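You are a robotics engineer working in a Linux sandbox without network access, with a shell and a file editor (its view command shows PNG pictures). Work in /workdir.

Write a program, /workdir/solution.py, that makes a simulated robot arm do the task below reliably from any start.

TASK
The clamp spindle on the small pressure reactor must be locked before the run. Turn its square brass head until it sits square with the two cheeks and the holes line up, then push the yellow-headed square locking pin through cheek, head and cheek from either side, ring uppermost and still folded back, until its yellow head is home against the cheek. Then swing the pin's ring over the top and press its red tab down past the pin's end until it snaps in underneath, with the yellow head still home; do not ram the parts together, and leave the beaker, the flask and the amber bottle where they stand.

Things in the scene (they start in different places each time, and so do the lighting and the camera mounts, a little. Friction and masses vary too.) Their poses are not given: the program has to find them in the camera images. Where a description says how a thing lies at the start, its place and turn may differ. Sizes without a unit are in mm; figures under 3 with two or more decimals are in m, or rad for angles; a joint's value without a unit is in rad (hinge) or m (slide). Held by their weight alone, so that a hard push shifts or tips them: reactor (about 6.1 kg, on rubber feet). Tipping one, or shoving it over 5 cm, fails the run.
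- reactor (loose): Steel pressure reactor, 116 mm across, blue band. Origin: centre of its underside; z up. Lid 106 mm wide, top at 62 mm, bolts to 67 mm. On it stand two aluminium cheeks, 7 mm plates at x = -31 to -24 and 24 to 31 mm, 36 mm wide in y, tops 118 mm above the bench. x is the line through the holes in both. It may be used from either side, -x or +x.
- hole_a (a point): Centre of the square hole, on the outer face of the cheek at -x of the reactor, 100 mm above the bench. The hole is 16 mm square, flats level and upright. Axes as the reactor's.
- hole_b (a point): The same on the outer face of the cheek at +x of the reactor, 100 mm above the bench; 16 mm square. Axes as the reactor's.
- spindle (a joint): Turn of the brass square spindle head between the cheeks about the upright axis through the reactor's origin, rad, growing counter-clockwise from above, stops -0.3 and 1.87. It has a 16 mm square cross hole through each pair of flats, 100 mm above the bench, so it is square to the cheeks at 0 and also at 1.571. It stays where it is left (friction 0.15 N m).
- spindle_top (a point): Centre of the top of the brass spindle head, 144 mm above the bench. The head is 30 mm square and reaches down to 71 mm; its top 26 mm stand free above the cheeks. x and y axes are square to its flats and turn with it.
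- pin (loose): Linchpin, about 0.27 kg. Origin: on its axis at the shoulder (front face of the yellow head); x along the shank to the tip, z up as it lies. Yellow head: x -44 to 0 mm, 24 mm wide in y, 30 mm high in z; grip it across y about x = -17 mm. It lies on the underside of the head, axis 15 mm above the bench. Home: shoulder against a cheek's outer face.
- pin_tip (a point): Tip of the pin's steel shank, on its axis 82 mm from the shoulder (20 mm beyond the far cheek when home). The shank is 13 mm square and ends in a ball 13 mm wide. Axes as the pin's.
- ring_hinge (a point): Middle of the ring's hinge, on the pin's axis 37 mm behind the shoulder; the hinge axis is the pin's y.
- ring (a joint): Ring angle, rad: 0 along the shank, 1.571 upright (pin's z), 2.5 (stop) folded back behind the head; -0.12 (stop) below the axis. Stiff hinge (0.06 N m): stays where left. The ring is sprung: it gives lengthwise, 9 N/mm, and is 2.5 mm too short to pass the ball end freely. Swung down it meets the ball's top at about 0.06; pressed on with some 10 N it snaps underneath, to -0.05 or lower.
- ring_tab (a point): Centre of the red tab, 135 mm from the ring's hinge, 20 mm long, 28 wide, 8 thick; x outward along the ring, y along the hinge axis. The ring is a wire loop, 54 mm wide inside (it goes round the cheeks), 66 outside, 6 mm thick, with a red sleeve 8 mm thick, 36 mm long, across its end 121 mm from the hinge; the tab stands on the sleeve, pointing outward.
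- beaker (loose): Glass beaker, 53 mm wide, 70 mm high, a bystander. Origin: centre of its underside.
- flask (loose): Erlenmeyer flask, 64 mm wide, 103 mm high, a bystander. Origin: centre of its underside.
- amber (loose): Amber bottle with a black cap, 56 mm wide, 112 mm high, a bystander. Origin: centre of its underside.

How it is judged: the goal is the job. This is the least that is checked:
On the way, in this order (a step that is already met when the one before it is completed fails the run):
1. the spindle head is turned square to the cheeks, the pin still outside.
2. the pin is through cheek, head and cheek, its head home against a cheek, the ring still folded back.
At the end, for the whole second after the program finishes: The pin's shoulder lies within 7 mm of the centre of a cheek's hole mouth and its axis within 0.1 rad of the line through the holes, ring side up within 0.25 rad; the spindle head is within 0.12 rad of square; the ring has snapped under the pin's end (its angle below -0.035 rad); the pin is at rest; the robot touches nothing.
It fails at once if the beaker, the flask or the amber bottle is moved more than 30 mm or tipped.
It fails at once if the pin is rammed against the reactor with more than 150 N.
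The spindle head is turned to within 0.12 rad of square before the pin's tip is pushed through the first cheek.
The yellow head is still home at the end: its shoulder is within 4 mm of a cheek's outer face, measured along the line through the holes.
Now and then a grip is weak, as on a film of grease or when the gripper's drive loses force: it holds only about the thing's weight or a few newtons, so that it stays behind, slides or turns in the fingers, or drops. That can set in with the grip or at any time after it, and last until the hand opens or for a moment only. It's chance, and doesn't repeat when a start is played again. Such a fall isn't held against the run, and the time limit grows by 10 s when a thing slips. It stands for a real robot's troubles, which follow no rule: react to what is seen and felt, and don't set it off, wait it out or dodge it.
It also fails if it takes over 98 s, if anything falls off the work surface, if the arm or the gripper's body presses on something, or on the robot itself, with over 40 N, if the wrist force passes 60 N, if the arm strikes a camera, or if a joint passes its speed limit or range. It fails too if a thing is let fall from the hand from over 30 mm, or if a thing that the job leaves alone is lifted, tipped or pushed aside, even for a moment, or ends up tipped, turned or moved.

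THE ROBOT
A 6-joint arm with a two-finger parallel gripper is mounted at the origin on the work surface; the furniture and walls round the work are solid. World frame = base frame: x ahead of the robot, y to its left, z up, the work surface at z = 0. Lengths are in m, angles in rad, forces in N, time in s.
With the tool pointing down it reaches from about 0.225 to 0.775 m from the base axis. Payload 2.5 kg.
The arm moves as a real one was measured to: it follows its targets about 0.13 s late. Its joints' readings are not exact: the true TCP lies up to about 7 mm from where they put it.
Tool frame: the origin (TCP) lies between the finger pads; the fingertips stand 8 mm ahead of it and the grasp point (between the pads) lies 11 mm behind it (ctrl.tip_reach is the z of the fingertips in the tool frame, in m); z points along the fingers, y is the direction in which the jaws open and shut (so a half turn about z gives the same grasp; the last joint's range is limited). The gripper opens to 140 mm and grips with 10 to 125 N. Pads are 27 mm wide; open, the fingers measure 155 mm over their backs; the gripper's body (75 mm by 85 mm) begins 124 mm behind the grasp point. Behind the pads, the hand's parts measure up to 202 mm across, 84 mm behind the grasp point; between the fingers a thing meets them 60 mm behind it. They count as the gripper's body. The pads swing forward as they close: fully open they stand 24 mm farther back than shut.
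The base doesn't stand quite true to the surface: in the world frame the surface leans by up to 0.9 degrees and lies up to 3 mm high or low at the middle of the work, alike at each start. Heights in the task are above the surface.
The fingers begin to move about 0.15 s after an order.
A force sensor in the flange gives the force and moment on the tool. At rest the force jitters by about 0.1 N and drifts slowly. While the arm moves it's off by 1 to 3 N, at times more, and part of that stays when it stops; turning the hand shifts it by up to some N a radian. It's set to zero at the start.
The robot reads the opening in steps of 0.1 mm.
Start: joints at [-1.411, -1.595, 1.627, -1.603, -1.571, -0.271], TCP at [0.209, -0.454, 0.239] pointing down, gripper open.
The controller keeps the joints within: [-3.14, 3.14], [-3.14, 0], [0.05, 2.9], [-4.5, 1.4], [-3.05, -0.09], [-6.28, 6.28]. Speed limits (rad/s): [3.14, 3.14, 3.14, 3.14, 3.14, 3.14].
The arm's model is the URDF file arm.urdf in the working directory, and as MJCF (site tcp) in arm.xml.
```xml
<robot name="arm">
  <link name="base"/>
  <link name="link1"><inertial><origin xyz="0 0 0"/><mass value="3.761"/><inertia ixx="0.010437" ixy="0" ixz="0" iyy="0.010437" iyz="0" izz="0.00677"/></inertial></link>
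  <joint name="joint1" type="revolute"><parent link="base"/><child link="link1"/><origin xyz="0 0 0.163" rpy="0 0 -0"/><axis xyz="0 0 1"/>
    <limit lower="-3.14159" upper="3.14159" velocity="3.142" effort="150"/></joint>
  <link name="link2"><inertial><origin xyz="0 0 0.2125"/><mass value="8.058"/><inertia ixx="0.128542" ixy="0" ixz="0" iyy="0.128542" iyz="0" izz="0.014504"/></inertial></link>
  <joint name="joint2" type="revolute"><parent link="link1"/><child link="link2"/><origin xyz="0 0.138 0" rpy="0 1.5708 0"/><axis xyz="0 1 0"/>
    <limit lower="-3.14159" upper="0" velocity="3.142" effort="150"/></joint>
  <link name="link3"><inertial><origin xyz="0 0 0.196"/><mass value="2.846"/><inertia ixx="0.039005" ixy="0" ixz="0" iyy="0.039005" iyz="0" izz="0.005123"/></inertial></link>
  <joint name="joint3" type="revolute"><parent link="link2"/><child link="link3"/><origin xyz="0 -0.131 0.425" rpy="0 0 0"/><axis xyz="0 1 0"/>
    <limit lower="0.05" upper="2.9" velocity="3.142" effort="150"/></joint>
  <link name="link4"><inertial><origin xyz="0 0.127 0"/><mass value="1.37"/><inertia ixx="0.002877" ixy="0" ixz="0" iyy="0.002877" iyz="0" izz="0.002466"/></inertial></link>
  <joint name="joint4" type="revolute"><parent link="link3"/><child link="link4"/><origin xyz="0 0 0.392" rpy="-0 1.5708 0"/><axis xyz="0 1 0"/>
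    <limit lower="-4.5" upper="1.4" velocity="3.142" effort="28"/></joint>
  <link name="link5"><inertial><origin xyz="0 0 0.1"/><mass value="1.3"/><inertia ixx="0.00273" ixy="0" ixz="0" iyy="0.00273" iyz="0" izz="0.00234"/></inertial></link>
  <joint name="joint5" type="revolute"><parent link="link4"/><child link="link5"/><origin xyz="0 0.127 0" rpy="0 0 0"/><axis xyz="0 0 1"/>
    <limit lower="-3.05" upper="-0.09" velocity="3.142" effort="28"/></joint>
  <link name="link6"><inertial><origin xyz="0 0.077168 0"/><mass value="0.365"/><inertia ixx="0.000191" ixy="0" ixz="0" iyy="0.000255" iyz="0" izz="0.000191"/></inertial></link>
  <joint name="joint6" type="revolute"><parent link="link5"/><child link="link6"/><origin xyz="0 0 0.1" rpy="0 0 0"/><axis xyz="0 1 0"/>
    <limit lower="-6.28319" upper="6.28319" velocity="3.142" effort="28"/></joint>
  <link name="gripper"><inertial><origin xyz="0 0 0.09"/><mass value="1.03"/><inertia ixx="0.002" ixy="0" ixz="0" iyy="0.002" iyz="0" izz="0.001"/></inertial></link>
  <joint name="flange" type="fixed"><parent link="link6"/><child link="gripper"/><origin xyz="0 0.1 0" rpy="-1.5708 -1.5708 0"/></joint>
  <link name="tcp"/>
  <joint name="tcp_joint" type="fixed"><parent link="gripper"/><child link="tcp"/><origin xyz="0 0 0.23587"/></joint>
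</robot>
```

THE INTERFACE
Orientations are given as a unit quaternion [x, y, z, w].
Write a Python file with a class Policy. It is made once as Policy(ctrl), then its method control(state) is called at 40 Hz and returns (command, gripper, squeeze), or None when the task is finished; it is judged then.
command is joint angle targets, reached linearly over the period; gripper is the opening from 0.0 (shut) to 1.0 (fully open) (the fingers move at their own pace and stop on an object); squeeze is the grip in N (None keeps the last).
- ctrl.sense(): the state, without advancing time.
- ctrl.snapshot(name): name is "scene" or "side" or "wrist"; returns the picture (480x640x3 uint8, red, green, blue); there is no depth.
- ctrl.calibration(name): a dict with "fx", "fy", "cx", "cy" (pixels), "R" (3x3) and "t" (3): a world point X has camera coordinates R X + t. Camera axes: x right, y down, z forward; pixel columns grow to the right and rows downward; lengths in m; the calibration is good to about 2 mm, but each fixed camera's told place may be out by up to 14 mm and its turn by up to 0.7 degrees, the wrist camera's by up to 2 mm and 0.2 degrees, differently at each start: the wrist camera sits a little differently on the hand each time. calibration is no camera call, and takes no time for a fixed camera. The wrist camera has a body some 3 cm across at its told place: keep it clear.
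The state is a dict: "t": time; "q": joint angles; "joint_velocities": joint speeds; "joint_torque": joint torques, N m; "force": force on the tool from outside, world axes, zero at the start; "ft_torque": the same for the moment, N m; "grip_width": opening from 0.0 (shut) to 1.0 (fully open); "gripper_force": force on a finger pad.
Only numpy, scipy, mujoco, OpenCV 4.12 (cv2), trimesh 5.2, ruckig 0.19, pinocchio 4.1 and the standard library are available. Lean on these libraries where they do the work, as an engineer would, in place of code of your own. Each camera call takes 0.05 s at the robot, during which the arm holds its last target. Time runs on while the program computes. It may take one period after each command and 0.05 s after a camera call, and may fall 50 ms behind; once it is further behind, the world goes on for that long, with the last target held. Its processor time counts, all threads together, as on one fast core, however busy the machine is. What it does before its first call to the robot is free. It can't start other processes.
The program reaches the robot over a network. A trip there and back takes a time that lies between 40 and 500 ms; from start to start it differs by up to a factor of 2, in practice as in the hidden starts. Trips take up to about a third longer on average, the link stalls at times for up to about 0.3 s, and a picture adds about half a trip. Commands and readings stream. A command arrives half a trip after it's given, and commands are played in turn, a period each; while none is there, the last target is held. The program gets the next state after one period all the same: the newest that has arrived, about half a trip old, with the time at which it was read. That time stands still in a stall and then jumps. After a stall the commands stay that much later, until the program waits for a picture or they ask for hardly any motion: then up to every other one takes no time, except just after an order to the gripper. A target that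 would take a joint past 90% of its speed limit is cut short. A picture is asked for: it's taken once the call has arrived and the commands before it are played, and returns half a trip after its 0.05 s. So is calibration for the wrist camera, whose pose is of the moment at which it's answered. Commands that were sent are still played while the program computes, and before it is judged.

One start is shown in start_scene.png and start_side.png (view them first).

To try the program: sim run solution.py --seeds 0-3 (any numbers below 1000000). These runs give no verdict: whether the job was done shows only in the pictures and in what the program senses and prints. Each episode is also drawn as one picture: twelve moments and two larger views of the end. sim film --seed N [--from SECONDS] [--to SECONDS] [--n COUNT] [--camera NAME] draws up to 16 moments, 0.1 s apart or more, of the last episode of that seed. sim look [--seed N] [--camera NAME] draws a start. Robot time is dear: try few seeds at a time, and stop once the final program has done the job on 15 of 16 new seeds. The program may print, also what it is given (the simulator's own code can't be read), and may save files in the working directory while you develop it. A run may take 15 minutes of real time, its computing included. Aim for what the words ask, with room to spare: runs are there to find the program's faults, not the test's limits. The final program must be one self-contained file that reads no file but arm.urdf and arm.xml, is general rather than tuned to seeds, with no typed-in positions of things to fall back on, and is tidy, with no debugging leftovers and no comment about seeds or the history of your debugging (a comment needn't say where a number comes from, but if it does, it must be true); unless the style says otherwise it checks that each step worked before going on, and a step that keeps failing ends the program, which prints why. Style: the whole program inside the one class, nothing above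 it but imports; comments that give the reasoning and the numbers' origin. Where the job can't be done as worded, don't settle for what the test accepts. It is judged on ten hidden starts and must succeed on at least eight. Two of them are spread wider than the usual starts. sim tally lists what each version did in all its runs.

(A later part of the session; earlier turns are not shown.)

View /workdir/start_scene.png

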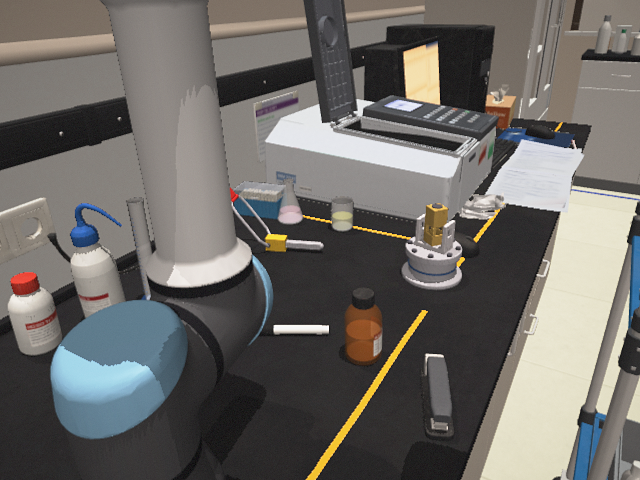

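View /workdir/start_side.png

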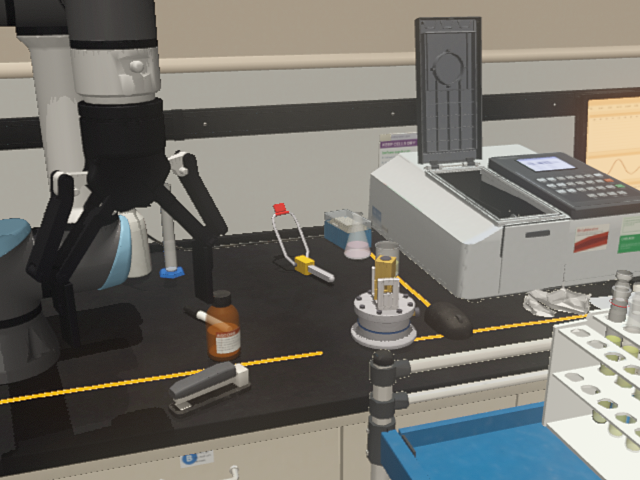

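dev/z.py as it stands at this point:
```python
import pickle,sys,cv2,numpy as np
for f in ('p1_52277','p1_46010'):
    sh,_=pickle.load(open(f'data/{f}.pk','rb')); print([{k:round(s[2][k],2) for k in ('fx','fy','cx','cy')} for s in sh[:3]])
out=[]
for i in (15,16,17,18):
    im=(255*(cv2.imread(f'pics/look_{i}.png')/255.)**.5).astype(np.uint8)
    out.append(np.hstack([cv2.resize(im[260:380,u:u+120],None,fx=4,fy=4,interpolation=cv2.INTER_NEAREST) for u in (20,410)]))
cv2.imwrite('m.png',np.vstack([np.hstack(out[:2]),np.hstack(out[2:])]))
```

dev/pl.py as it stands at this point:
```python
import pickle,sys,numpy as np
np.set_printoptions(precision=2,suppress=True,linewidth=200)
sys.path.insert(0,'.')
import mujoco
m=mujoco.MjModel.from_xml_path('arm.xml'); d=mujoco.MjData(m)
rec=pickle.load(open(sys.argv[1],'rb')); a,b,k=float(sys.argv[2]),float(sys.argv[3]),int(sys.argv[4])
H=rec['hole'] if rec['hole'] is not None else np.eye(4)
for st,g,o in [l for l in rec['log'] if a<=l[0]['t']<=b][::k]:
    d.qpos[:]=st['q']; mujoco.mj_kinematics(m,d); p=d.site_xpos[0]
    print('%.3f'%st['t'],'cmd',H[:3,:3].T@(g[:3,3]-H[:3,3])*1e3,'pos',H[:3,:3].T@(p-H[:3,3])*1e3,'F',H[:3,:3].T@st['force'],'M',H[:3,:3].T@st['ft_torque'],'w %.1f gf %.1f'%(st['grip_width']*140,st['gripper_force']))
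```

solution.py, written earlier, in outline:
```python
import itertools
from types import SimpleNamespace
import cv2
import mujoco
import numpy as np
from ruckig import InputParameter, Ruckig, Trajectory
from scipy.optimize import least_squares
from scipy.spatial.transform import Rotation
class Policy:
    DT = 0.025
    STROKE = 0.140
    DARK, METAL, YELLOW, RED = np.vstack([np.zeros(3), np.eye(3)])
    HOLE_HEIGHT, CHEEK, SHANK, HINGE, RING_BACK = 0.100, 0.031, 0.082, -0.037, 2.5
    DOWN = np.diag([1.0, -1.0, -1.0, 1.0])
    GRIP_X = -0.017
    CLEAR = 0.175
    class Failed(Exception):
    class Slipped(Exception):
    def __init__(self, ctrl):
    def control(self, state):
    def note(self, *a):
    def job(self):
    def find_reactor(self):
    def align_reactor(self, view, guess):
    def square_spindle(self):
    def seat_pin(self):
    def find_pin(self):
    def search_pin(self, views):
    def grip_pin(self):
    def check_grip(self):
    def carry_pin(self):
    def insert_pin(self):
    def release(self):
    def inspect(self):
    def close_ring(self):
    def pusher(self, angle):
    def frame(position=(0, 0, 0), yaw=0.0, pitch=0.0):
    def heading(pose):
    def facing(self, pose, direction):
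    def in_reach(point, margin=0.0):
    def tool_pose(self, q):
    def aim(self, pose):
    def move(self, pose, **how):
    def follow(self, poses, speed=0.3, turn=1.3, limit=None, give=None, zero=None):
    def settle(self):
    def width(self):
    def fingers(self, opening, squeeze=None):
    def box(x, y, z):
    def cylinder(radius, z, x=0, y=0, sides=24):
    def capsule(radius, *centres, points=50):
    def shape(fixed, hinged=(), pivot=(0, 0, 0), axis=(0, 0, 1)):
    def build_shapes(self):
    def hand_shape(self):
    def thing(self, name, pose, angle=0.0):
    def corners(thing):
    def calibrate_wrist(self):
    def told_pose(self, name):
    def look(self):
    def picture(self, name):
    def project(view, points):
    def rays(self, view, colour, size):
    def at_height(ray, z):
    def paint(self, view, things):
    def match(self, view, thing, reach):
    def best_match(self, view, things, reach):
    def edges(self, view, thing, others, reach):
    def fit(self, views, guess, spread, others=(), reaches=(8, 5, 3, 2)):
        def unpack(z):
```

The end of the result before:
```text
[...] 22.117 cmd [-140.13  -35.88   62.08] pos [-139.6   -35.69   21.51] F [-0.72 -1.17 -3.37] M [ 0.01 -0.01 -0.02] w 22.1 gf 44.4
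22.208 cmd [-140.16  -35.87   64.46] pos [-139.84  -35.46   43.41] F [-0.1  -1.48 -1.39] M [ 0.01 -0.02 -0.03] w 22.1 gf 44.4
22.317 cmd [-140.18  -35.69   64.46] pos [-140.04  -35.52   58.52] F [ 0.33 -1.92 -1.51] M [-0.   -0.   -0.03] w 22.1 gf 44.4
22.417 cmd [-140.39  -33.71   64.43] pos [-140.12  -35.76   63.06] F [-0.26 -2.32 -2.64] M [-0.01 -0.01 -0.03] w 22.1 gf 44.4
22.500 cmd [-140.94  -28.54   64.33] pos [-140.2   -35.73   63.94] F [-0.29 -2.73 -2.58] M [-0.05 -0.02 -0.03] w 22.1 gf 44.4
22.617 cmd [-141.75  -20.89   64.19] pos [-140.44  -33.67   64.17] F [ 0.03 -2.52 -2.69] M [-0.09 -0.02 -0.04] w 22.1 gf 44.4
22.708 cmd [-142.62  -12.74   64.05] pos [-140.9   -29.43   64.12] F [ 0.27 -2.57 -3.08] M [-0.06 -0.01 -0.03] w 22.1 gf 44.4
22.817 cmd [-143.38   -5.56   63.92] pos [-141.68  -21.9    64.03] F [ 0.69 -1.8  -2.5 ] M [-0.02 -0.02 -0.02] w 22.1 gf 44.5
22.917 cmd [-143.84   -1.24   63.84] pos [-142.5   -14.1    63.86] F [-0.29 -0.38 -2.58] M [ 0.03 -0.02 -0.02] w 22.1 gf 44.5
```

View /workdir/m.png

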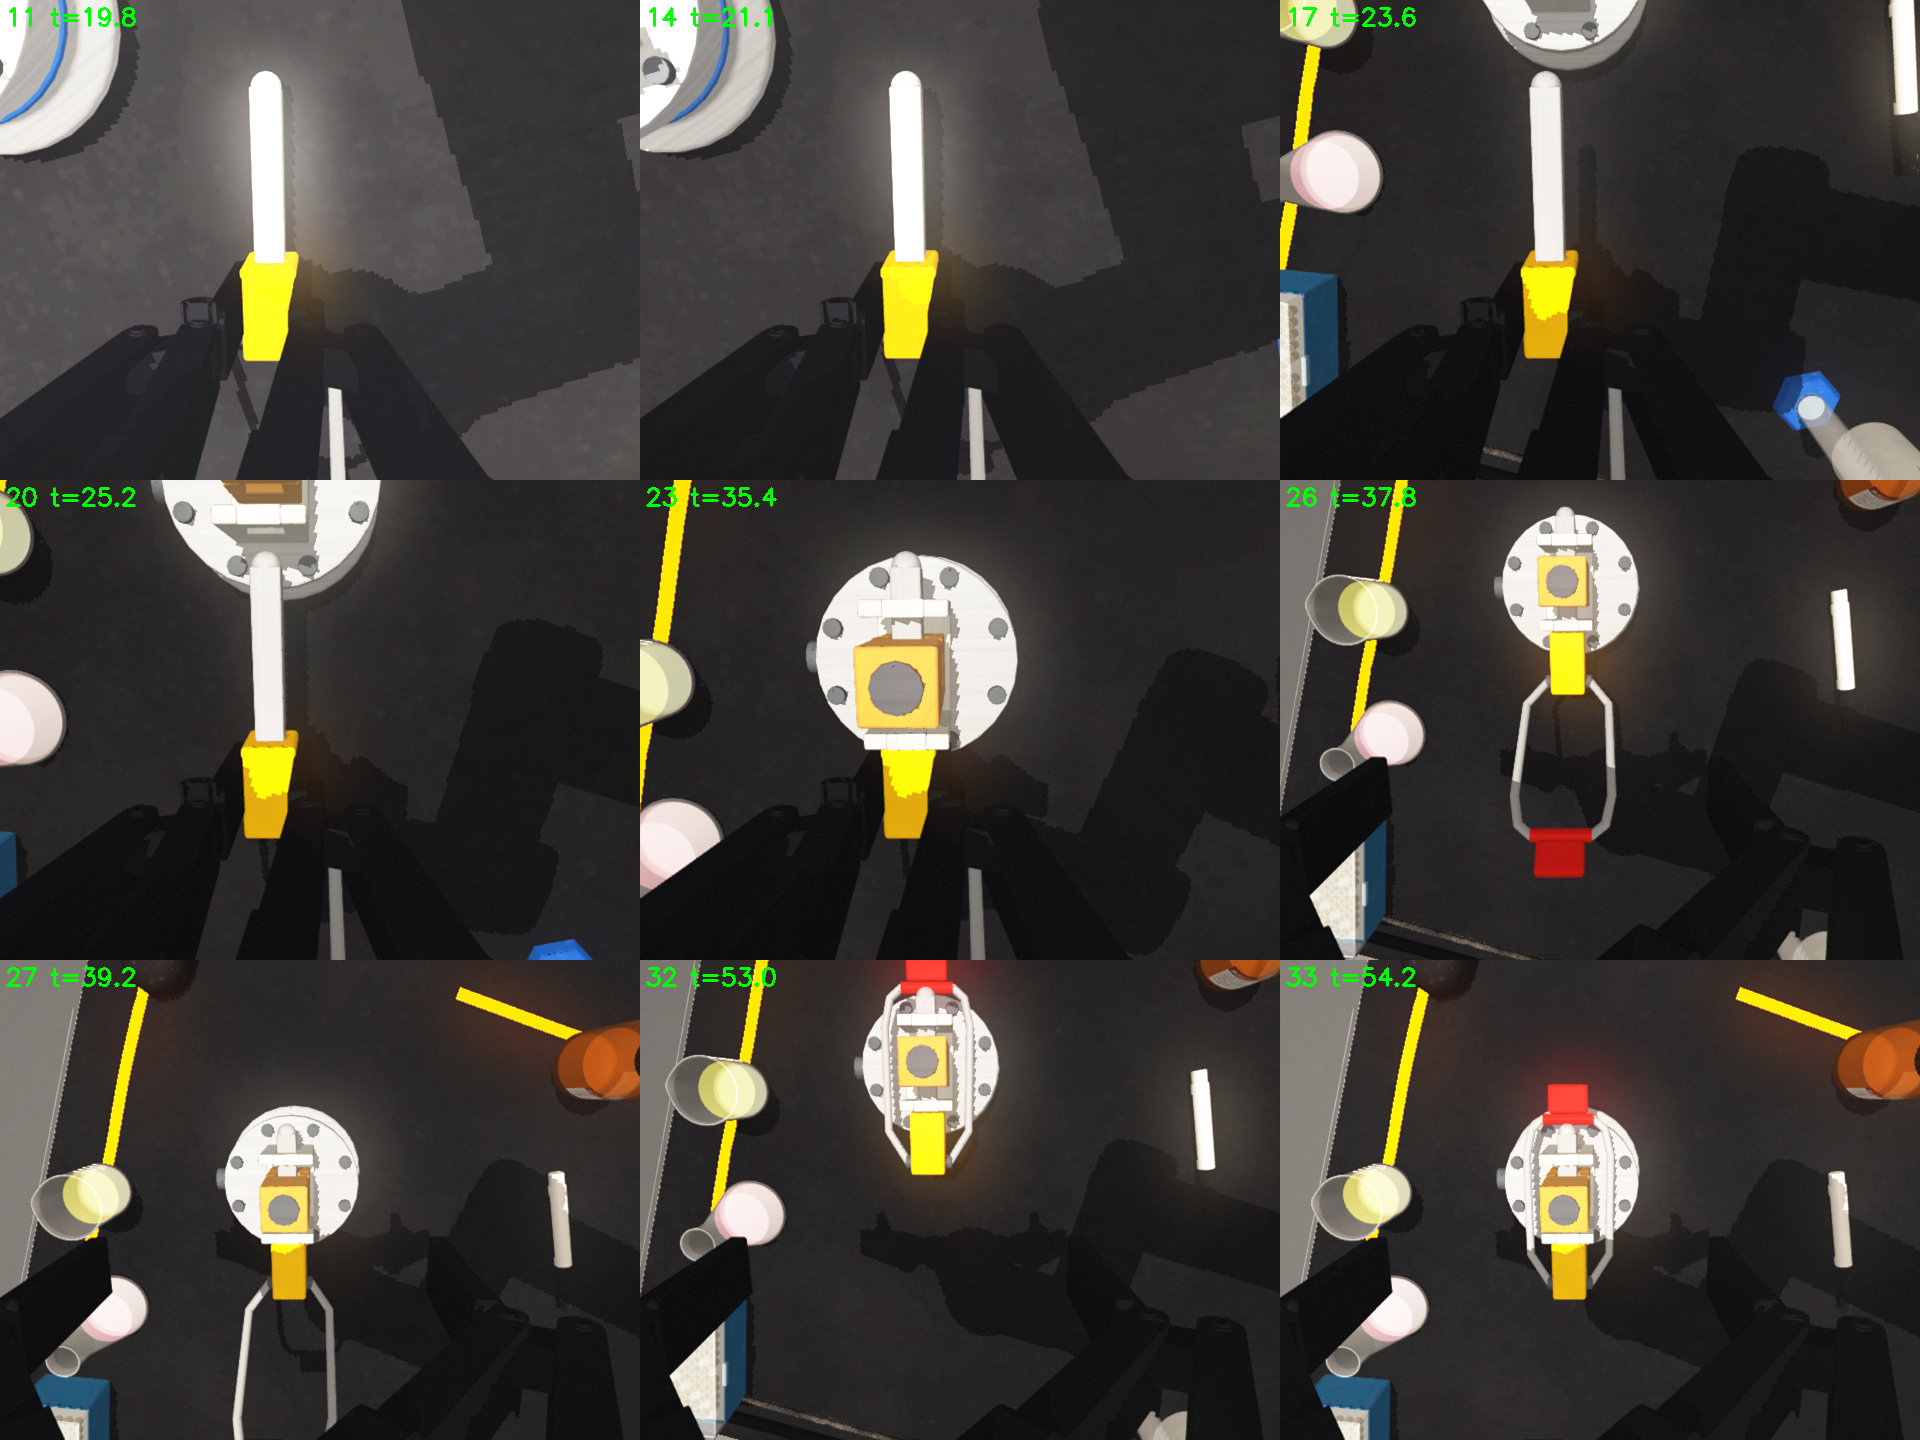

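```bash
cd /workdir; cp data/r_770536.pk data/slip1.pk; cp data/r_908033.pk data/ok1.pk; cat > dev/off.py <<'E'
import pickle,sys,cv2,numpy as np,time
sys.path.insert(0,'.')
from solution import *
np.set_printoptions(precision=3,suppress=True,linewidth=200)
class Off:
    def __init__(s,f):
        s.rec=pickle.load(open(f,'rb')); s.i=0; s.tip_reach=.008
        s.P=Policy(s); s.P.lenses=s.rec['lenses']; s.P.mount=s.rec['mount']
    def sense(s): return s.rec['views'][s.i]['state']
    def snapshot(s,n): return s.rec['views'][s.i]['image']
    def view(s,i):
        s.i=i; r=s.rec['views'][i]; v=s.P.picture(r['name']); v.pose=r['pose']; v.centre=r['centre']; v.image=r['image']; return v
    def thing(s,k,guess=False):
        f=s.rec['fits'][k]; return s.P.thing(f['name'],f['gpose' if guess else 'pose'],f['gangle' if guess else 'angle'])
    def draw(s,v,t,others=(),S=3,h=160):
        o=s.P.edges(v,t,others,3); lab,_,sol=s.P.paint(v,[t,*others])
        c=np.clip((o.pixels.mean(0) if o and len(o.pixels) else np.array([320,240])).astype(int),h,(640-h,480-h))-h
        im=cv2.resize(v.image[c[1]:c[1]+2*h,c[0]:c[0]+2*h,::-1],None,fx=S,fy=S,interpolation=cv2.INTER_NEAREST)
        for k,x in enumerate(sol): cv2.polylines(im,[np.rint((x.outline-c+.5)*S-.5).astype(np.int32)],True,(255,0,255) if k<len(t.shape.solids) else (255,160,0),1)
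        if o:
            for p in o.pixels: cv2.circle(im,tuple(np.rint((p-c+.5)*S-.5).astype(int).tolist()),1,(0,200,0),-1)
        return im
def mont(ims,n=3):
    while len(ims)%n: ims.append(ims[0]*0)
    cv2.imwrite('m.png',np.vstack([np.hstack(ims[i:i+n]) for i in range(0,len(ims),n)]))
def rel(a,b):
    d=np.linalg.inv(a.pose)@b.pose; return np.r_[d[:3,3]*1e3,Rotation.from_matrix(d[:3,:3]).as_rotvec(),b.angle]
E
cat > dev/z.py <<'E'
sys_=__import__('sys'); sys_.path.insert(0,'dev')
from off import *
o=Off('data/ok1.pk'); ims=[]
for i,k in ((11,7),(17,11)):
    v=o.view(i); ims.append(o.draw(v,o.thing(k),[o.P.hand_shape()],3,170))
mont(ims,2)
E
python dev/z.py; python dev/pl.py data/ok1.pk 26 35 6;echo; python dev/pl.py data/ok1.pk 43.5 51.5 4
```

View /workdir/m.png

```text
26.008 cmd [-104.51    0.05   -1.19] pos [-106.23   -0.14   -1.45] F [-0.16  0.36 -2.58] M [ 0.02 -0.03  0.01] w 22.1 gf 44.5
26.167 cmd [-103.31    0.05   -1.19] pos [-105.12   -0.15   -1.46] F [-0.49 -0.37 -2.85] M [ 0.02 -0.02 -0.01] w 22.1 gf 44.5
26.317 cmd [-102.11    0.04   -1.19] pos [-103.92   -0.14   -1.45] F [-0.16  0.57 -2.88] M [ 0.02 -0.02  0.01] w 22.1 gf 44.5
26.450 cmd [-100.91    0.04   -1.19] pos [-102.87   -0.14   -1.45] F [-0.17 -0.35 -2.94] M [ 0.01 -0.02 -0.01] w 22.1 gf 44.5
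26.608 cmd [-99.71   0.04  -1.19] pos [-101.61   -0.15   -1.46] F [-0.34 -0.08 -3.22] M [ 0.01 -0.02  0.  ] w 22.1 gf 44.5
26.758 cmd [-98.51   0.04  -1.19] pos [-100.4    -0.15   -1.46] F [-0.07 -0.26 -2.59] M [ 0.01 -0.02  0.  ] w 22.1 gf 44.5
26.800 cmd [-97.31   0.04  -1.19] pos [-100.07   -0.16   -1.47] F [ 0.1  -0.48 -2.31] M [ 0.01 -0.03 -0.  ] w 22.1 gf 44.5
27.058 cmd [-96.11   0.04  -1.19] pos [-98.56  -0.15  -1.46] F [-0.72 -0.   -2.98] M [ 0.02 -0.01 -0.01] w 22.1 gf 44.5
27.208 cmd [-94.91   0.04  -1.19] pos [-97.64  -0.15  -1.45] F [ 0.14 -0.17 -3.34] M [ 0.01 -0.02 -0.01] w 22.1 gf 44.5
27.358 cmd [-93.71   0.03  -1.19] pos [-96.47  -0.16  -1.45] F [-0.43 -0.24 -3.13] M [ 0.02 -0.01  0.  ] w 22.1 gf 44.5
27.517 cmd [-92.51   0.03  -1.19] pos [-95.2   -0.16  -1.46] F [-0.26 -0.31 -2.95] M [ 0.02 -0.02 -0.01] w 22.1 gf 44.5
27.650 cmd [-91.31   0.03  -1.19] pos [-94.14  -0.15  -1.45] F [-0.47 -0.25 -3.11] M [ 0.01 -0.02 -0.  ] w 22.1 gf 44.5
27.800 cmd [-90.12   0.03  -1.19] pos [-92.93  -0.14  -1.42] F [-0.78 -0.09 -2.27] M [ 0.02 -0.02 -0.  ] w 22.1 gf 44.5
27.967 cmd [-89.22   0.03  -1.19] pos [-91.6   -0.1   -1.37] F [-1.25  0.17 -2.08] M [ 0.02 -0.03 -0.  ] w 22.1 gf 44.5
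28.108 cmd [-88.98   0.03  -1.19] pos [-90.48  -0.09  -1.36] F [-0.62  0.46 -1.71] M [ 0.01 -0.03 -0.  ] w 22.1 gf 44.5
28.267 cmd [-88.91   0.03  -1.19] pos [-89.41  -0.09  -1.35] F [-0.39  0.35 -1.88] M [ 0.02 -0.04  0.01] w 22.1 gf 44.6
28.408 cmd [-87.93   0.03  -1.19] pos [-89.05  -0.1   -1.37] F [-0.2   0.61 -2.09] M [ 0.01 -0.02  0.  ] w 22.1 gf 44.6
28.567 cmd [-85.86   0.02  -1.19] pos [-88.62  -0.09  -1.35] F [-0.15  0.13 -2.08] M [ 0.02 -0.01 -0.  ] w 22.1 gf 44.6
28.708 cmd [-83.61   0.02  -1.19] pos [-87.33  -0.09  -1.34] F [-0.73 -0.04 -2.33] M [ 0.02 -0.    0.01] w 22.1 gf 44.6
28.858 cmd [-81.36   0.02  -1.19] pos [-85.23  -0.09  -1.34] F [-1.07 -0.04 -1.51] M [ 0.01 -0.02  0.  ] w 22.1 gf 44.6
29.008 cmd [-79.11   0.01  -1.19] pos [-82.99  -0.07  -1.32] F [-1.29  0.77 -1.15] M [ 0.02 -0.02  0.  ] w 22.1 gf 44.6
29.158 cmd [-76.86   0.01  -1.19] pos [-80.73  -0.06  -1.3 ] F [-1.52  0.71 -1.69] M [ 0.03 -0.01  0.01] w 22.1 gf 44.6
29.317 cmd [-74.61   0.01  -1.19] pos [-78.37  -0.07  -1.3 ] F [-0.97 -0.53 -1.02] M [ 0.01 -0.02 -0.02] w 22.1 gf 44.6
29.467 cmd [-72.36   0.01  -1.19] pos [-76.1   -0.05  -1.27] F [-1.18  0.13 -0.85] M [ 0.01 -0.01 -0.  ] w 22.1 gf 44.6
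29.608 cmd [-70.11   0.    -1.19] pos [-73.99  -0.04  -1.26] F [-0.84  0.36 -0.44] M [0.01 0.   0.  ] w 22.1 gf 44.6
29.767 cmd [-67.86   0.    -1.19] pos [-71.62  -0.03  -1.24] F [-1.03 -0.65 -0.82] M [ 0.01  0.   -0.01] w 22.1 gf 44.7
29.908 cmd [-65.65  -0.    -1.19] pos [-69.49  -0.02  -1.22] F [-0.82  0.14 -0.65] M [ 0.01  0.02 -0.  ] w 22.1 gf 44.7
30.058 cmd [-64.23  -0.01  -1.18] pos [-67.24  -0.01  -1.2 ] F [-0.96 -0.44  0.5 ] M [ 0.01  0.01 -0.02] w 22.1 gf 44.7
30.208 cmd [-63.98  -0.01  -1.18] pos [-65.24   0.01  -1.17] F [-1.67  0.18 -0.48] M [0.01 0.01 0.  ] w 22.1 gf 44.7
30.358 cmd [-63.78  -0.01  -1.18] pos [-64.22   0.    -1.17] F [-1.82  0.15 -0.09] M [ 0.01  0.03 -0.  ] w 22.1 gf 44.7
30.508 cmd [-62.19  -0.01  -1.17] pos [-63.99   0.    -1.16] F [-1.81  0.56 -0.1 ] M [0.02 0.05 0.  ] w 22.1 gf 44.7
30.650 cmd [-59.31  -0.01  -1.17] pos [-63.25   0.    -1.15] F [-2.06  0.29  0.46] M [ 0.02  0.06 -0.  ] w 22.1 gf 44.7
30.817 cmd [-56.31  -0.02  -1.16] pos [-60.75   0.02  -1.12] F [-0.91  0.15  0.67] M [ 0.02  0.05 -0.  ] w 22.1 gf 44.8
30.967 cmd [-53.31  -0.03  -1.15] pos [-57.81   0.04  -1.09] F [-1.02  0.3   0.67] M [0.01 0.06 0.  ] w 22.1 gf 44.8
31.117 cmd [-50.31  -0.03  -1.13] pos [-54.82   0.05  -1.05] F [-1.55 -0.03  0.88] M [ 0.01  0.08 -0.  ] w 22.1 gf 44.9
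31.258 cmd [-47.31  -0.04  -1.1 ] pos [-51.99   0.06  -1.01] F [-1.37 -0.34  1.76] M [ 0.01  0.09 -0.  ] w 22.1 gf 44.9
31.408 cmd [-44.31  -0.05  -1.06] pos [-49.     0.07  -0.97] F [-1.07  0.    2.14] M [0.01 0.11 0.01] w 22.1 gf 44.9
31.567 cmd [-41.31  -0.06  -1.01] pos [-45.84   0.07  -0.92] F [-1.65 -0.52  1.92] M [ 0.01  0.15 -0.03] w 22.1 gf 44.9
31.717 cmd [-38.31  -0.08  -0.97] pos [-42.84   0.08  -0.86] F [-1.85 -0.66  1.84] M [ 0.    0.16 -0.03] w 22.1 gf 45.0
31.858 cmd [-35.31  -0.09  -0.92] pos [-40.     0.07  -0.8 ] F [-1.83 -1.01  2.5 ] M [-0.    0.17 -0.01] w 22.1 gf 45.0
32.017 cmd [-32.31  -0.1   -0.87] pos [-36.85   0.07  -0.74] F [-1.99  0.24  2.2 ] M [0.01 0.2  0.01] w 22.1 gf 45.0
32.167 cmd [-29.31  -0.11  -0.83] pos [-33.85   0.06  -0.69] F [-2.05 -0.25  2.58] M [ 0.01  0.22 -0.  ] w 22.1 gf 45.0
32.300 cmd [-26.31  -0.13  -0.77] pos [-31.19   0.05  -0.64] F [-1.55 -0.29  2.71] M [ 0.01  0.23 -0.  ] w 22.1 gf 45.0
32.458 cmd [-23.36  -0.14  -0.71] pos [-28.02   0.05  -0.58] F [-2.36 -0.33  3.02] M [ 0.02  0.23 -0.01] w 22.1 gf 45.0
32.608 cmd [-21.38  -0.15  -0.65] pos [-25.04   0.03  -0.53] F [-1.49 -0.5   2.51] M [-0.    0.26 -0.01] w 22.1 gf 45.0
32.758 cmd [-20.98  -0.16  -0.59] pos [-22.46   0.01  -0.47] F [-1.83 -0.67  3.  ] M [ 0.01  0.24 -0.01] w 22.1 gf 45.0
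32.908 cmd [-20.94  -0.17  -0.54] pos [-21.28  -0.02  -0.44] F [-1.56  0.06  2.15] M [ 0.03  0.23 -0.01] w 22.1 gf 45.0
33.058 cmd [-20.62  -0.17  -0.49] pos [-21.08  -0.04  -0.42] F [-1.41 -0.04  1.76] M [ 0.07  0.24 -0.01] w 22.1 gf 44.9
33.200 cmd [-20.05  -0.18  -0.46] pos [-20.92  -0.07  -0.41] F [-1.24 -0.22  1.6 ] M [ 0.05  0.2  -0.  ] w 22.1 gf 44.9
33.358 cmd [-19.45  -0.19  -0.43] pos [-20.44  -0.11  -0.39] F [-1.47 -0.38  1.39] M [ 0.03  0.2  -0.01] w 22.1 gf 44.9
33.508 cmd [-18.85  -0.2   -0.4 ] pos [-19.85  -0.13  -0.38] F [-1.46 -0.45  0.88] M [ 0.01  0.19 -0.02] w 22.1 gf 44.9
33.667 cmd [-18.25  -0.21  -0.38] pos [-19.23  -0.15  -0.36] F [-1.32 -0.49  0.38] M [ 0.01  0.19 -0.01] w 22.1 gf 44.8
33.800 cmd [-17.65  -0.21  -0.37] pos [-18.7   -0.16  -0.35] F [-1.22 -0.16  0.63] M [0.01 0.18 0.  ] w 22.1 gf 44.8
33.967 cmd [-17.05  -0.21  -0.36] pos [-18.02  -0.17  -0.33] F [-0.86 -0.25  0.24] M [ 0.01  0.18 -0.01] w 22.1 gf 44.8
34.108 cmd [-16.45  -0.22  -0.35] pos [-17.46  -0.17  -0.32] F [-1.24 -0.18  0.12] M [0.01 0.19 0.01] w 22.1 gf 44.8
34.267 cmd [-15.85  -0.22  -0.32] pos [-17.09  -0.17  -0.31] F [-3.83 -0.57  1.67] M [-0.14  1.06 -0.02] w 22.1 gf 44.9
34.417 cmd [-15.25  -0.24  -0.26] pos [-16.92  -0.17  -0.26] F [-6.86 -1.24  3.03] M [-0.29  2.06 -0.04] w 22.1 gf 45.1
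34.567 cmd [-14.65  -0.27  -0.18] pos [-16.74  -0.18  -0.24] F [-9.69 -1.46  4.12] M [-0.37  3.04 -0.06] w 22.1 gf 45.1
34.708 cmd [-16.72  -0.18  -0.24] pos [-16.62  -0.18  -0.18] F [-11.53  -1.71   4.27] M [-0.37  3.85 -0.05] w 22.1 gf 45.2
34.867 cmd [-16.72  -0.18  -0.24] pos [-17.1   -0.19  -0.23] F [-3.8  -0.36  0.74] M [-0.09  1.13 -0.01] w 22.1 gf 44.9

43.508 cmd [-54.9    0.15 141.75] pos [-78.39   0.23 137.79] F [-1.37 -0.42  0.25] M [ 0.01  0.13 -0.  ] w 0.0 gf 0.2
43.617 cmd [-45.91   0.13 141.85] pos [-68.88   0.2  139.82] F [-0.91 -0.52 -0.22] M [ 0.01  0.13 -0.01] w 0.0 gf 0.2
43.708 cmd [-36.93   0.11 141.22] pos [-60.71   0.19 141.04] F [-0.43 -0.36  0.04] M [ 0.01  0.14 -0.01] w 0.0 gf 0.2
43.808 cmd [-28.01   0.1  140.02] pos [-51.76   0.18 141.66] F [-0.    0.88  0.23] M [0.01 0.15 0.  ] w 0.0 gf 0.2
43.908 cmd [-19.2    0.08 138.22] pos [-42.8    0.16 141.48] F [-0.42 -0.57  0.11] M [ 0.01  0.15 -0.01] w 0.0 gf 0.2
44.008 cmd [-10.53   0.06 135.82] pos [-33.83   0.15 140.71] F [-0.87 -0.18  0.55] M [ 0.01  0.14 -0.  ] w 0.0 gf 0.2
44.108 cmd [ -2.03   0.04 132.87] pos [-24.96   0.13 139.29] F [-0.76 -0.18  0.75] M [ 0.    0.13 -0.  ] w 0.0 gf 0.2
44.208 cmd [  6.24   0.03 129.33] pos [-16.2    0.11 137.28] F [-1.2  -0.54  0.11] M [ 0.01  0.14 -0.01] w 0.0 gf 0.2
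44.308 cmd [ 14.26   0.01 125.25] pos [ -7.59   0.11 134.72] F [-1.2  -0.16 -0.12] M [ 0.    0.13 -0.01] w 0.0 gf 0.2
44.408 cmd [ 22.    -0.   120.66] pos [  0.84   0.08 131.54] F [-0.76 -0.45  0.15] M [-0.01  0.11 -0.02] w 0.0 gf 0.2
44.517 cmd [ 29.39  -0.02 115.52] pos [  9.69   0.08 127.5 ] F [-0.55 -0.06 -0.19] M [ 0.01  0.1  -0.  ] w 0.0 gf 0.2
44.608 cmd [ 36.44  -0.03 109.93] pos [ 16.95   0.05 123.56] F [-1.05  0.03  0.2 ] M [-0.01  0.09  0.  ] w 0.0 gf 0.2
44.717 cmd [ 43.09  -0.05 103.87] pos [ 25.17   0.01 118.33] F [-0.98 -1.06 -0.33] M [-0.01  0.08 -0.02] w 0.0 gf 0.2
44.808 cmd [49.32 -0.06 97.38] pos [ 31.82   0.02 113.49] F [-0.15  1.33  0.39] M [-0.01  0.08  0.01] w 0.0 gf 0.1
44.908 cmd [55.12 -0.07 90.5 ] pos [ 38.72   0.   107.72] F [-0.42  0.09  0.42] M [-0.02  0.09 -0.  ] w 0.0 gf 0.1
45.008 cmd [61.34 -0.08 84.06] pos [ 45.22  -0.01 101.52] F [-0.37  0.09 -0.47] M [-0.03  0.09  0.  ] w 0.0 gf 0.1
45.117 cmd [68.1  -0.1  78.12] pos [51.79 -0.03 94.32] F [-1.03 -0.49  0.3 ] M [-0.03  0.09 -0.01] w 0.0 gf 0.1
45.208 cmd [74.43 -0.11 71.73] pos [57.24 -0.06 88.17] F [-1.17 -0.35  0.26] M [-0.02  0.12 -0.01] w 0.0 gf 0.1
45.317 cmd [80.34 -0.12 64.95] pos [64.32 -0.06 81.5 ] F [-0.44  0.94 -0.58] M [0.01 0.09 0.01] w 0.0 gf 0.1
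45.417 cmd [85.71 -0.13 57.73] pos [70.82 -0.05 75.3 ] F [-0.12 -0.55  1.08] M [ 0.    0.07 -0.01] w 0.0 gf 0.1
45.517 cmd [90.51 -0.14 50.12] pos [76.95 -0.07 68.71] F [-0.6  -0.97  0.14] M [ 0.01  0.07 -0.01] w 0.0 gf 0.1
45.608 cmd [94.81 -0.15 42.37] pos [82.18 -0.08 62.34] F [0.11 0.22 1.13] M [ 0.01  0.05 -0.  ] w 0.0 gf 0.1
45.717 cmd [97.94 -0.16 36.03] pos [87.74 -0.08 54.36] F [ 0.43 -0.53  0.32] M [ 0.    0.04 -0.  ] w 0.0 gf 0.1
45.808 cmd [99.39 -0.16 32.72] pos [91.97 -0.11 47.33] F [-0.06 -0.38  0.68] M [0.01 0.01 0.  ] w 0.0 gf 0.1
45.908 cmd [99.68 -0.16 32.07] pos [95.81 -0.17 40.18] F [ 0.03 -0.35  0.2 ] M [ 0.01 -0.01 -0.  ] w 0.0 gf 0.1
46.008 cmd [99.68 -0.16 32.07] pos [98.24 -0.2  35.13] F [ 0.35 -0.47 -0.31] M [ 0.    0.01 -0.01] w 0.0 gf 0.1
46.108 cmd [99.68 -0.16 32.07] pos [99.28 -0.24 32.77] F [-1.2  -0.06 -0.29] M [ 0.    0.02 -0.01] w 0.0 gf 0.1
46.217 cmd [99.68 -0.16 32.07] pos [99.58 -0.19 32.17] F [-0.48 -0.41  0.19] M [ 0.    0.03 -0.  ] w 0.0 gf 0.1
46.317 cmd [99.68 -0.16 32.04] pos [99.65 -0.17 32.09] F [-0.48 -0.53  0.22] M [-0.    0.03 -0.01] w 0.0 gf 0.1
46.408 cmd [99.76 -0.16 31.76] pos [99.65 -0.16 32.07] F [-0.53 -0.54  0.46] M [-0.    0.03 -0.01] w 0.0 gf 0.1
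46.517 cmd [99.97 -0.16 31.03] pos [99.68 -0.15 32.05] F [-0.24 -0.48  0.61] M [-0.01  0.04 -0.01] w 0.0 gf 0.1
46.617 cmd [100.28  -0.16  29.95] pos [99.76 -0.15 31.75] F [ 0.11 -0.74  0.36] M [ 0.    0.03 -0.01] w 0.0 gf 0.1
46.708 cmd [100.61  -0.16  28.8 ] pos [99.93 -0.15 31.17] F [ 0.   -0.29  0.35] M [0.   0.03 0.01] w 0.0 gf 0.1
46.808 cmd [100.93  -0.16  27.64] pos [100.2   -0.15  30.18] F [-0.08  0.1   0.6 ] M [0.   0.03 0.  ] w 0.0 gf 0.1
46.917 cmd [101.22  -0.17  26.48] pos [100.54  -0.15  28.97] F [-0.28  0.45  0.81] M [0.01 0.03 0.01] w 0.0 gf 0.1
47.017 cmd [101.52  -0.17  25.31] pos [100.86  -0.16  27.81] F [-0.58 -0.18  0.79] M [0.   0.02 0.  ] w 0.0 gf 0.1
47.108 cmd [101.81  -0.17  24.15] pos [101.13  -0.16  26.75] F [-0.44  0.16  0.55] M [ 0.01  0.03 -0.01] w 0.0 gf 0.1
47.208 cmd [102.09  -0.17  22.98] pos [101.42  -0.15  25.58] F [-0.37 -0.32  0.47] M [ 0.01  0.04 -0.01] w 0.0 gf 0.1
47.317 cmd [102.35  -0.17  21.81] pos [101.75  -0.16  24.33] F [-0.45 -0.32  0.27] M [ 0.    0.04 -0.01] w 0.0 gf 0.1
47.408 cmd [102.6   -0.17  20.64] pos [102.01  -0.16  23.25] F [ 0.33 -0.37  0.85] M [ 0.    0.03 -0.01] w 0.0 gf 0.1
47.517 cmd [102.86  -0.17  19.47] pos [102.28  -0.16  21.99] F [-0.07 -0.13  0.95] M [ 0.    0.03 -0.01] w 0.0 gf 0.1
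47.608 cmd [103.1   -0.17  18.29] pos [102.52  -0.16  20.91] F [ 0.43 -0.03  0.58] M [ 0.01  0.03 -0.  ] w 0.0 gf 0.1
47.717 cmd [103.32  -0.17  17.11] pos [102.8   -0.14  19.69] F [-0.24  0.43  1.9 ] M [-0.02  0.06  0.01] w 0.0 gf 0.6
47.808 cmd [103.54  -0.17  15.93] pos [103.07  -0.07  18.79] F [-0.36  0.1   3.55] M [-0.06  0.04  0.  ] w 0.0 gf 1.2
47.908 cmd [103.76  -0.17  14.75] pos [103.35  -0.01  17.77] F [-0.39  0.04  4.22] M [-0.08 -0.02  0.01] w 0.0 gf 1.8
48.017 cmd [103.95  -0.17  13.57] pos [103.65   0.04  16.6 ] F [-0.4   0.42  5.28] M [-0.09 -0.06  0.01] w 0.0 gf 2.1
48.108 cmd [104.14  -0.17  12.38] pos [103.86   0.04  15.55] F [0.17 0.17 4.68] M [-0.06 -0.11  0.  ] w 0.0 gf 2.0
48.208 cmd [104.33  -0.17  11.2 ] pos [104.06   0.03  14.34] F [0.31 0.87 4.09] M [-0.05 -0.08  0.01] w 0.0 gf 1.8
48.308 cmd [104.52  -0.17  10.01] pos [104.18   0.    13.09] F [-0.58 -0.17  1.74] M [ 0.02  0.04 -0.  ] w 0.0 gf 0.4
48.400 cmd [104.68  -0.17   8.82] pos [104.24  -0.07  11.85] F [-1.12  0.69  2.13] M [ 0.02  0.27 -0.01] w 0.0 gf 0.8
48.508 cmd [104.84  -0.17   7.63] pos [104.4   -0.14  10.43] F [-0.46  0.27  0.97] M [0.01 0.17 0.01] w 0.0 gf 0.3
48.617 cmd [105.    -0.17   6.45] pos [104.63  -0.17   9.11] F [-0.08 -0.57  0.32] M [ 0.01 -0.01 -0.01] w 0.0 gf 0.2
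48.708 cmd [105.12  -0.17   5.25] pos [104.77  -0.16   8.01] F [-0.08  0.07  0.6 ] M [ 0.01  0.01 -0.  ] w 0.0 gf 0.1
48.808 cmd [105.24  -0.17   4.06] pos [104.93  -0.16   6.83] F [ 0.14 -0.09  0.73] M [0.01 0.02 0.01] w 0.0 gf 0.1
48.917 cmd [105.36  -0.17   2.86] pos [105.08  -0.17   5.53] F [0.08 0.17 1.  ] M [0.   0.02 0.01] w 0.0 gf 0.1
49.008 cmd [105.45  -0.17   1.67] pos [105.19  -0.16   4.44] F [0.49 0.21 1.25] M [-0.    0.03  0.  ] w 0.0 gf 0.1
49.108 cmd [105.52  -0.17   0.47] pos [105.29  -0.16   3.24] F [0.14 0.01 0.87] M [ 0.01  0.04 -0.01] w 0.0 gf 0.1
49.208 cmd [105.6   -0.17  -0.73] pos [105.4   -0.16   2.05] F [-0.14 -0.02  1.  ] M [0.01 0.04 0.01] w 0.0 gf 0.1
49.308 cmd [105.65  -0.17  -1.93] pos [105.47  -0.17   0.86] F [-0.02  0.36  0.36] M [0.01 0.04 0.  ] w 0.0 gf 0.1
49.408 cmd [105.65  -0.17  -3.13] pos [105.55  -0.16  -0.35] F [ 0.27 -0.19 -0.06] M [ 0.01  0.05 -0.  ] w 0.0 gf 0.1
49.517 cmd [105.66  -0.17  -4.3 ] pos [105.61  -0.15  -1.64] F [ 0.64 -0.27  0.64] M [ 0.01  0.04 -0.  ] w 0.0 gf 0.1
49.608 cmd [105.66  -0.17  -5.18] pos [105.63  -0.17  -2.74] F [-0.18 -0.22  0.99] M [-0.    0.04  0.01] w 0.0 gf 0.1
49.708 cmd [105.66  -0.17  -5.6 ] pos [105.61  -0.11  -3.83] F [ 0.09 -0.34  2.55] M [-0.03  0.19 -0.  ] w 0.0 gf 0.8
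49.817 cmd [105.66  -0.17  -5.66] pos [105.6   -0.05  -4.72] F [-0.5  -0.51  4.12] M [-0.06  0.32  0.01] w 0.0 gf 1.4
49.917 cmd [105.66  -0.17  -5.66] pos [105.6   -0.01  -5.18] F [-0.4  -0.41  4.77] M [-0.08  0.38  0.  ] w 0.0 gf 1.7
50.008 cmd [105.66  -0.17  -5.66] pos [105.63   0.02  -5.28] F [-0.48 -0.38  4.66] M [-0.04  0.34  0.  ] w 0.0 gf 1.8
50.108 cmd [105.66  -0.17  -5.66] pos [105.63   0.03  -5.3 ] F [-0.46 -0.45  4.81] M [-0.05  0.34 -0.  ] w 0.0 gf 1.8
50.217 cmd [105.66  -0.17  -5.66] pos [105.63   0.03  -5.31] F [-0.5  -0.52  4.82] M [-0.06  0.35 -0.01] w 0.0 gf 1.8
50.317 cmd [105.66  -0.17  -5.66] pos [105.62   0.03  -5.32] F [-0.53 -0.54  4.79] M [-0.06  0.34 -0.  ] w 0.0 gf 1.8
50.417 cmd [105.66  -0.17  -5.66] pos [105.63   0.04  -5.32] F [-0.29 -0.44  4.89] M [-0.06  0.34  0.  ] w 0.0 gf 1.8
50.808 cmd [105.66  -0.17  -5.03] pos [105.62   0.04  -5.31] F [-0.43 -0.37  5.02] M [-0.05  0.35 -0.01] w 0.0 gf 1.8
50.908 cmd [105.66  -0.17   2.27] pos [105.63   0.04  -5.3 ] F [-0.48 -0.37  4.93] M [-0.05  0.34 -0.  ] w 0.0 gf 1.8
51.017 cmd [105.66  -0.17  21.25] pos [105.59  -0.12  -4.23] F [-0.26  0.03  2.42] M [ 0.03  0.13 -0.01] w 0.0 gf 0.9
51.108 cmd [105.66  -0.17  49.34] pos [105.51  -0.42   1.71] F [ 0.13 -0.43 -1.81] M [ 0.01  0.   -0.01] w 0.0 gf 0.0
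51.200 cmd [105.66  -0.17  78.71] pos [105.58  -0.33  16.04] F [-1.52  0.7  -1.59] M [ 0.02 -0.01 -0.01] w 0.0 gf 0.0
51.317 cmd [105.66  -0.17 101.41] pos [105.71  -0.08  43.82] F [-1.16  0.4  -0.75] M [ 0.01 -0.01  0.  ] w 0.0 gf 0.0
51.408 cmd [105.66  -0.17 112.43] pos [105.9    0.21  69.55] F [-0.27  1.6   0.67] M [ 0.02 -0.01  0.  ] w 0.0 gf 0.0
```

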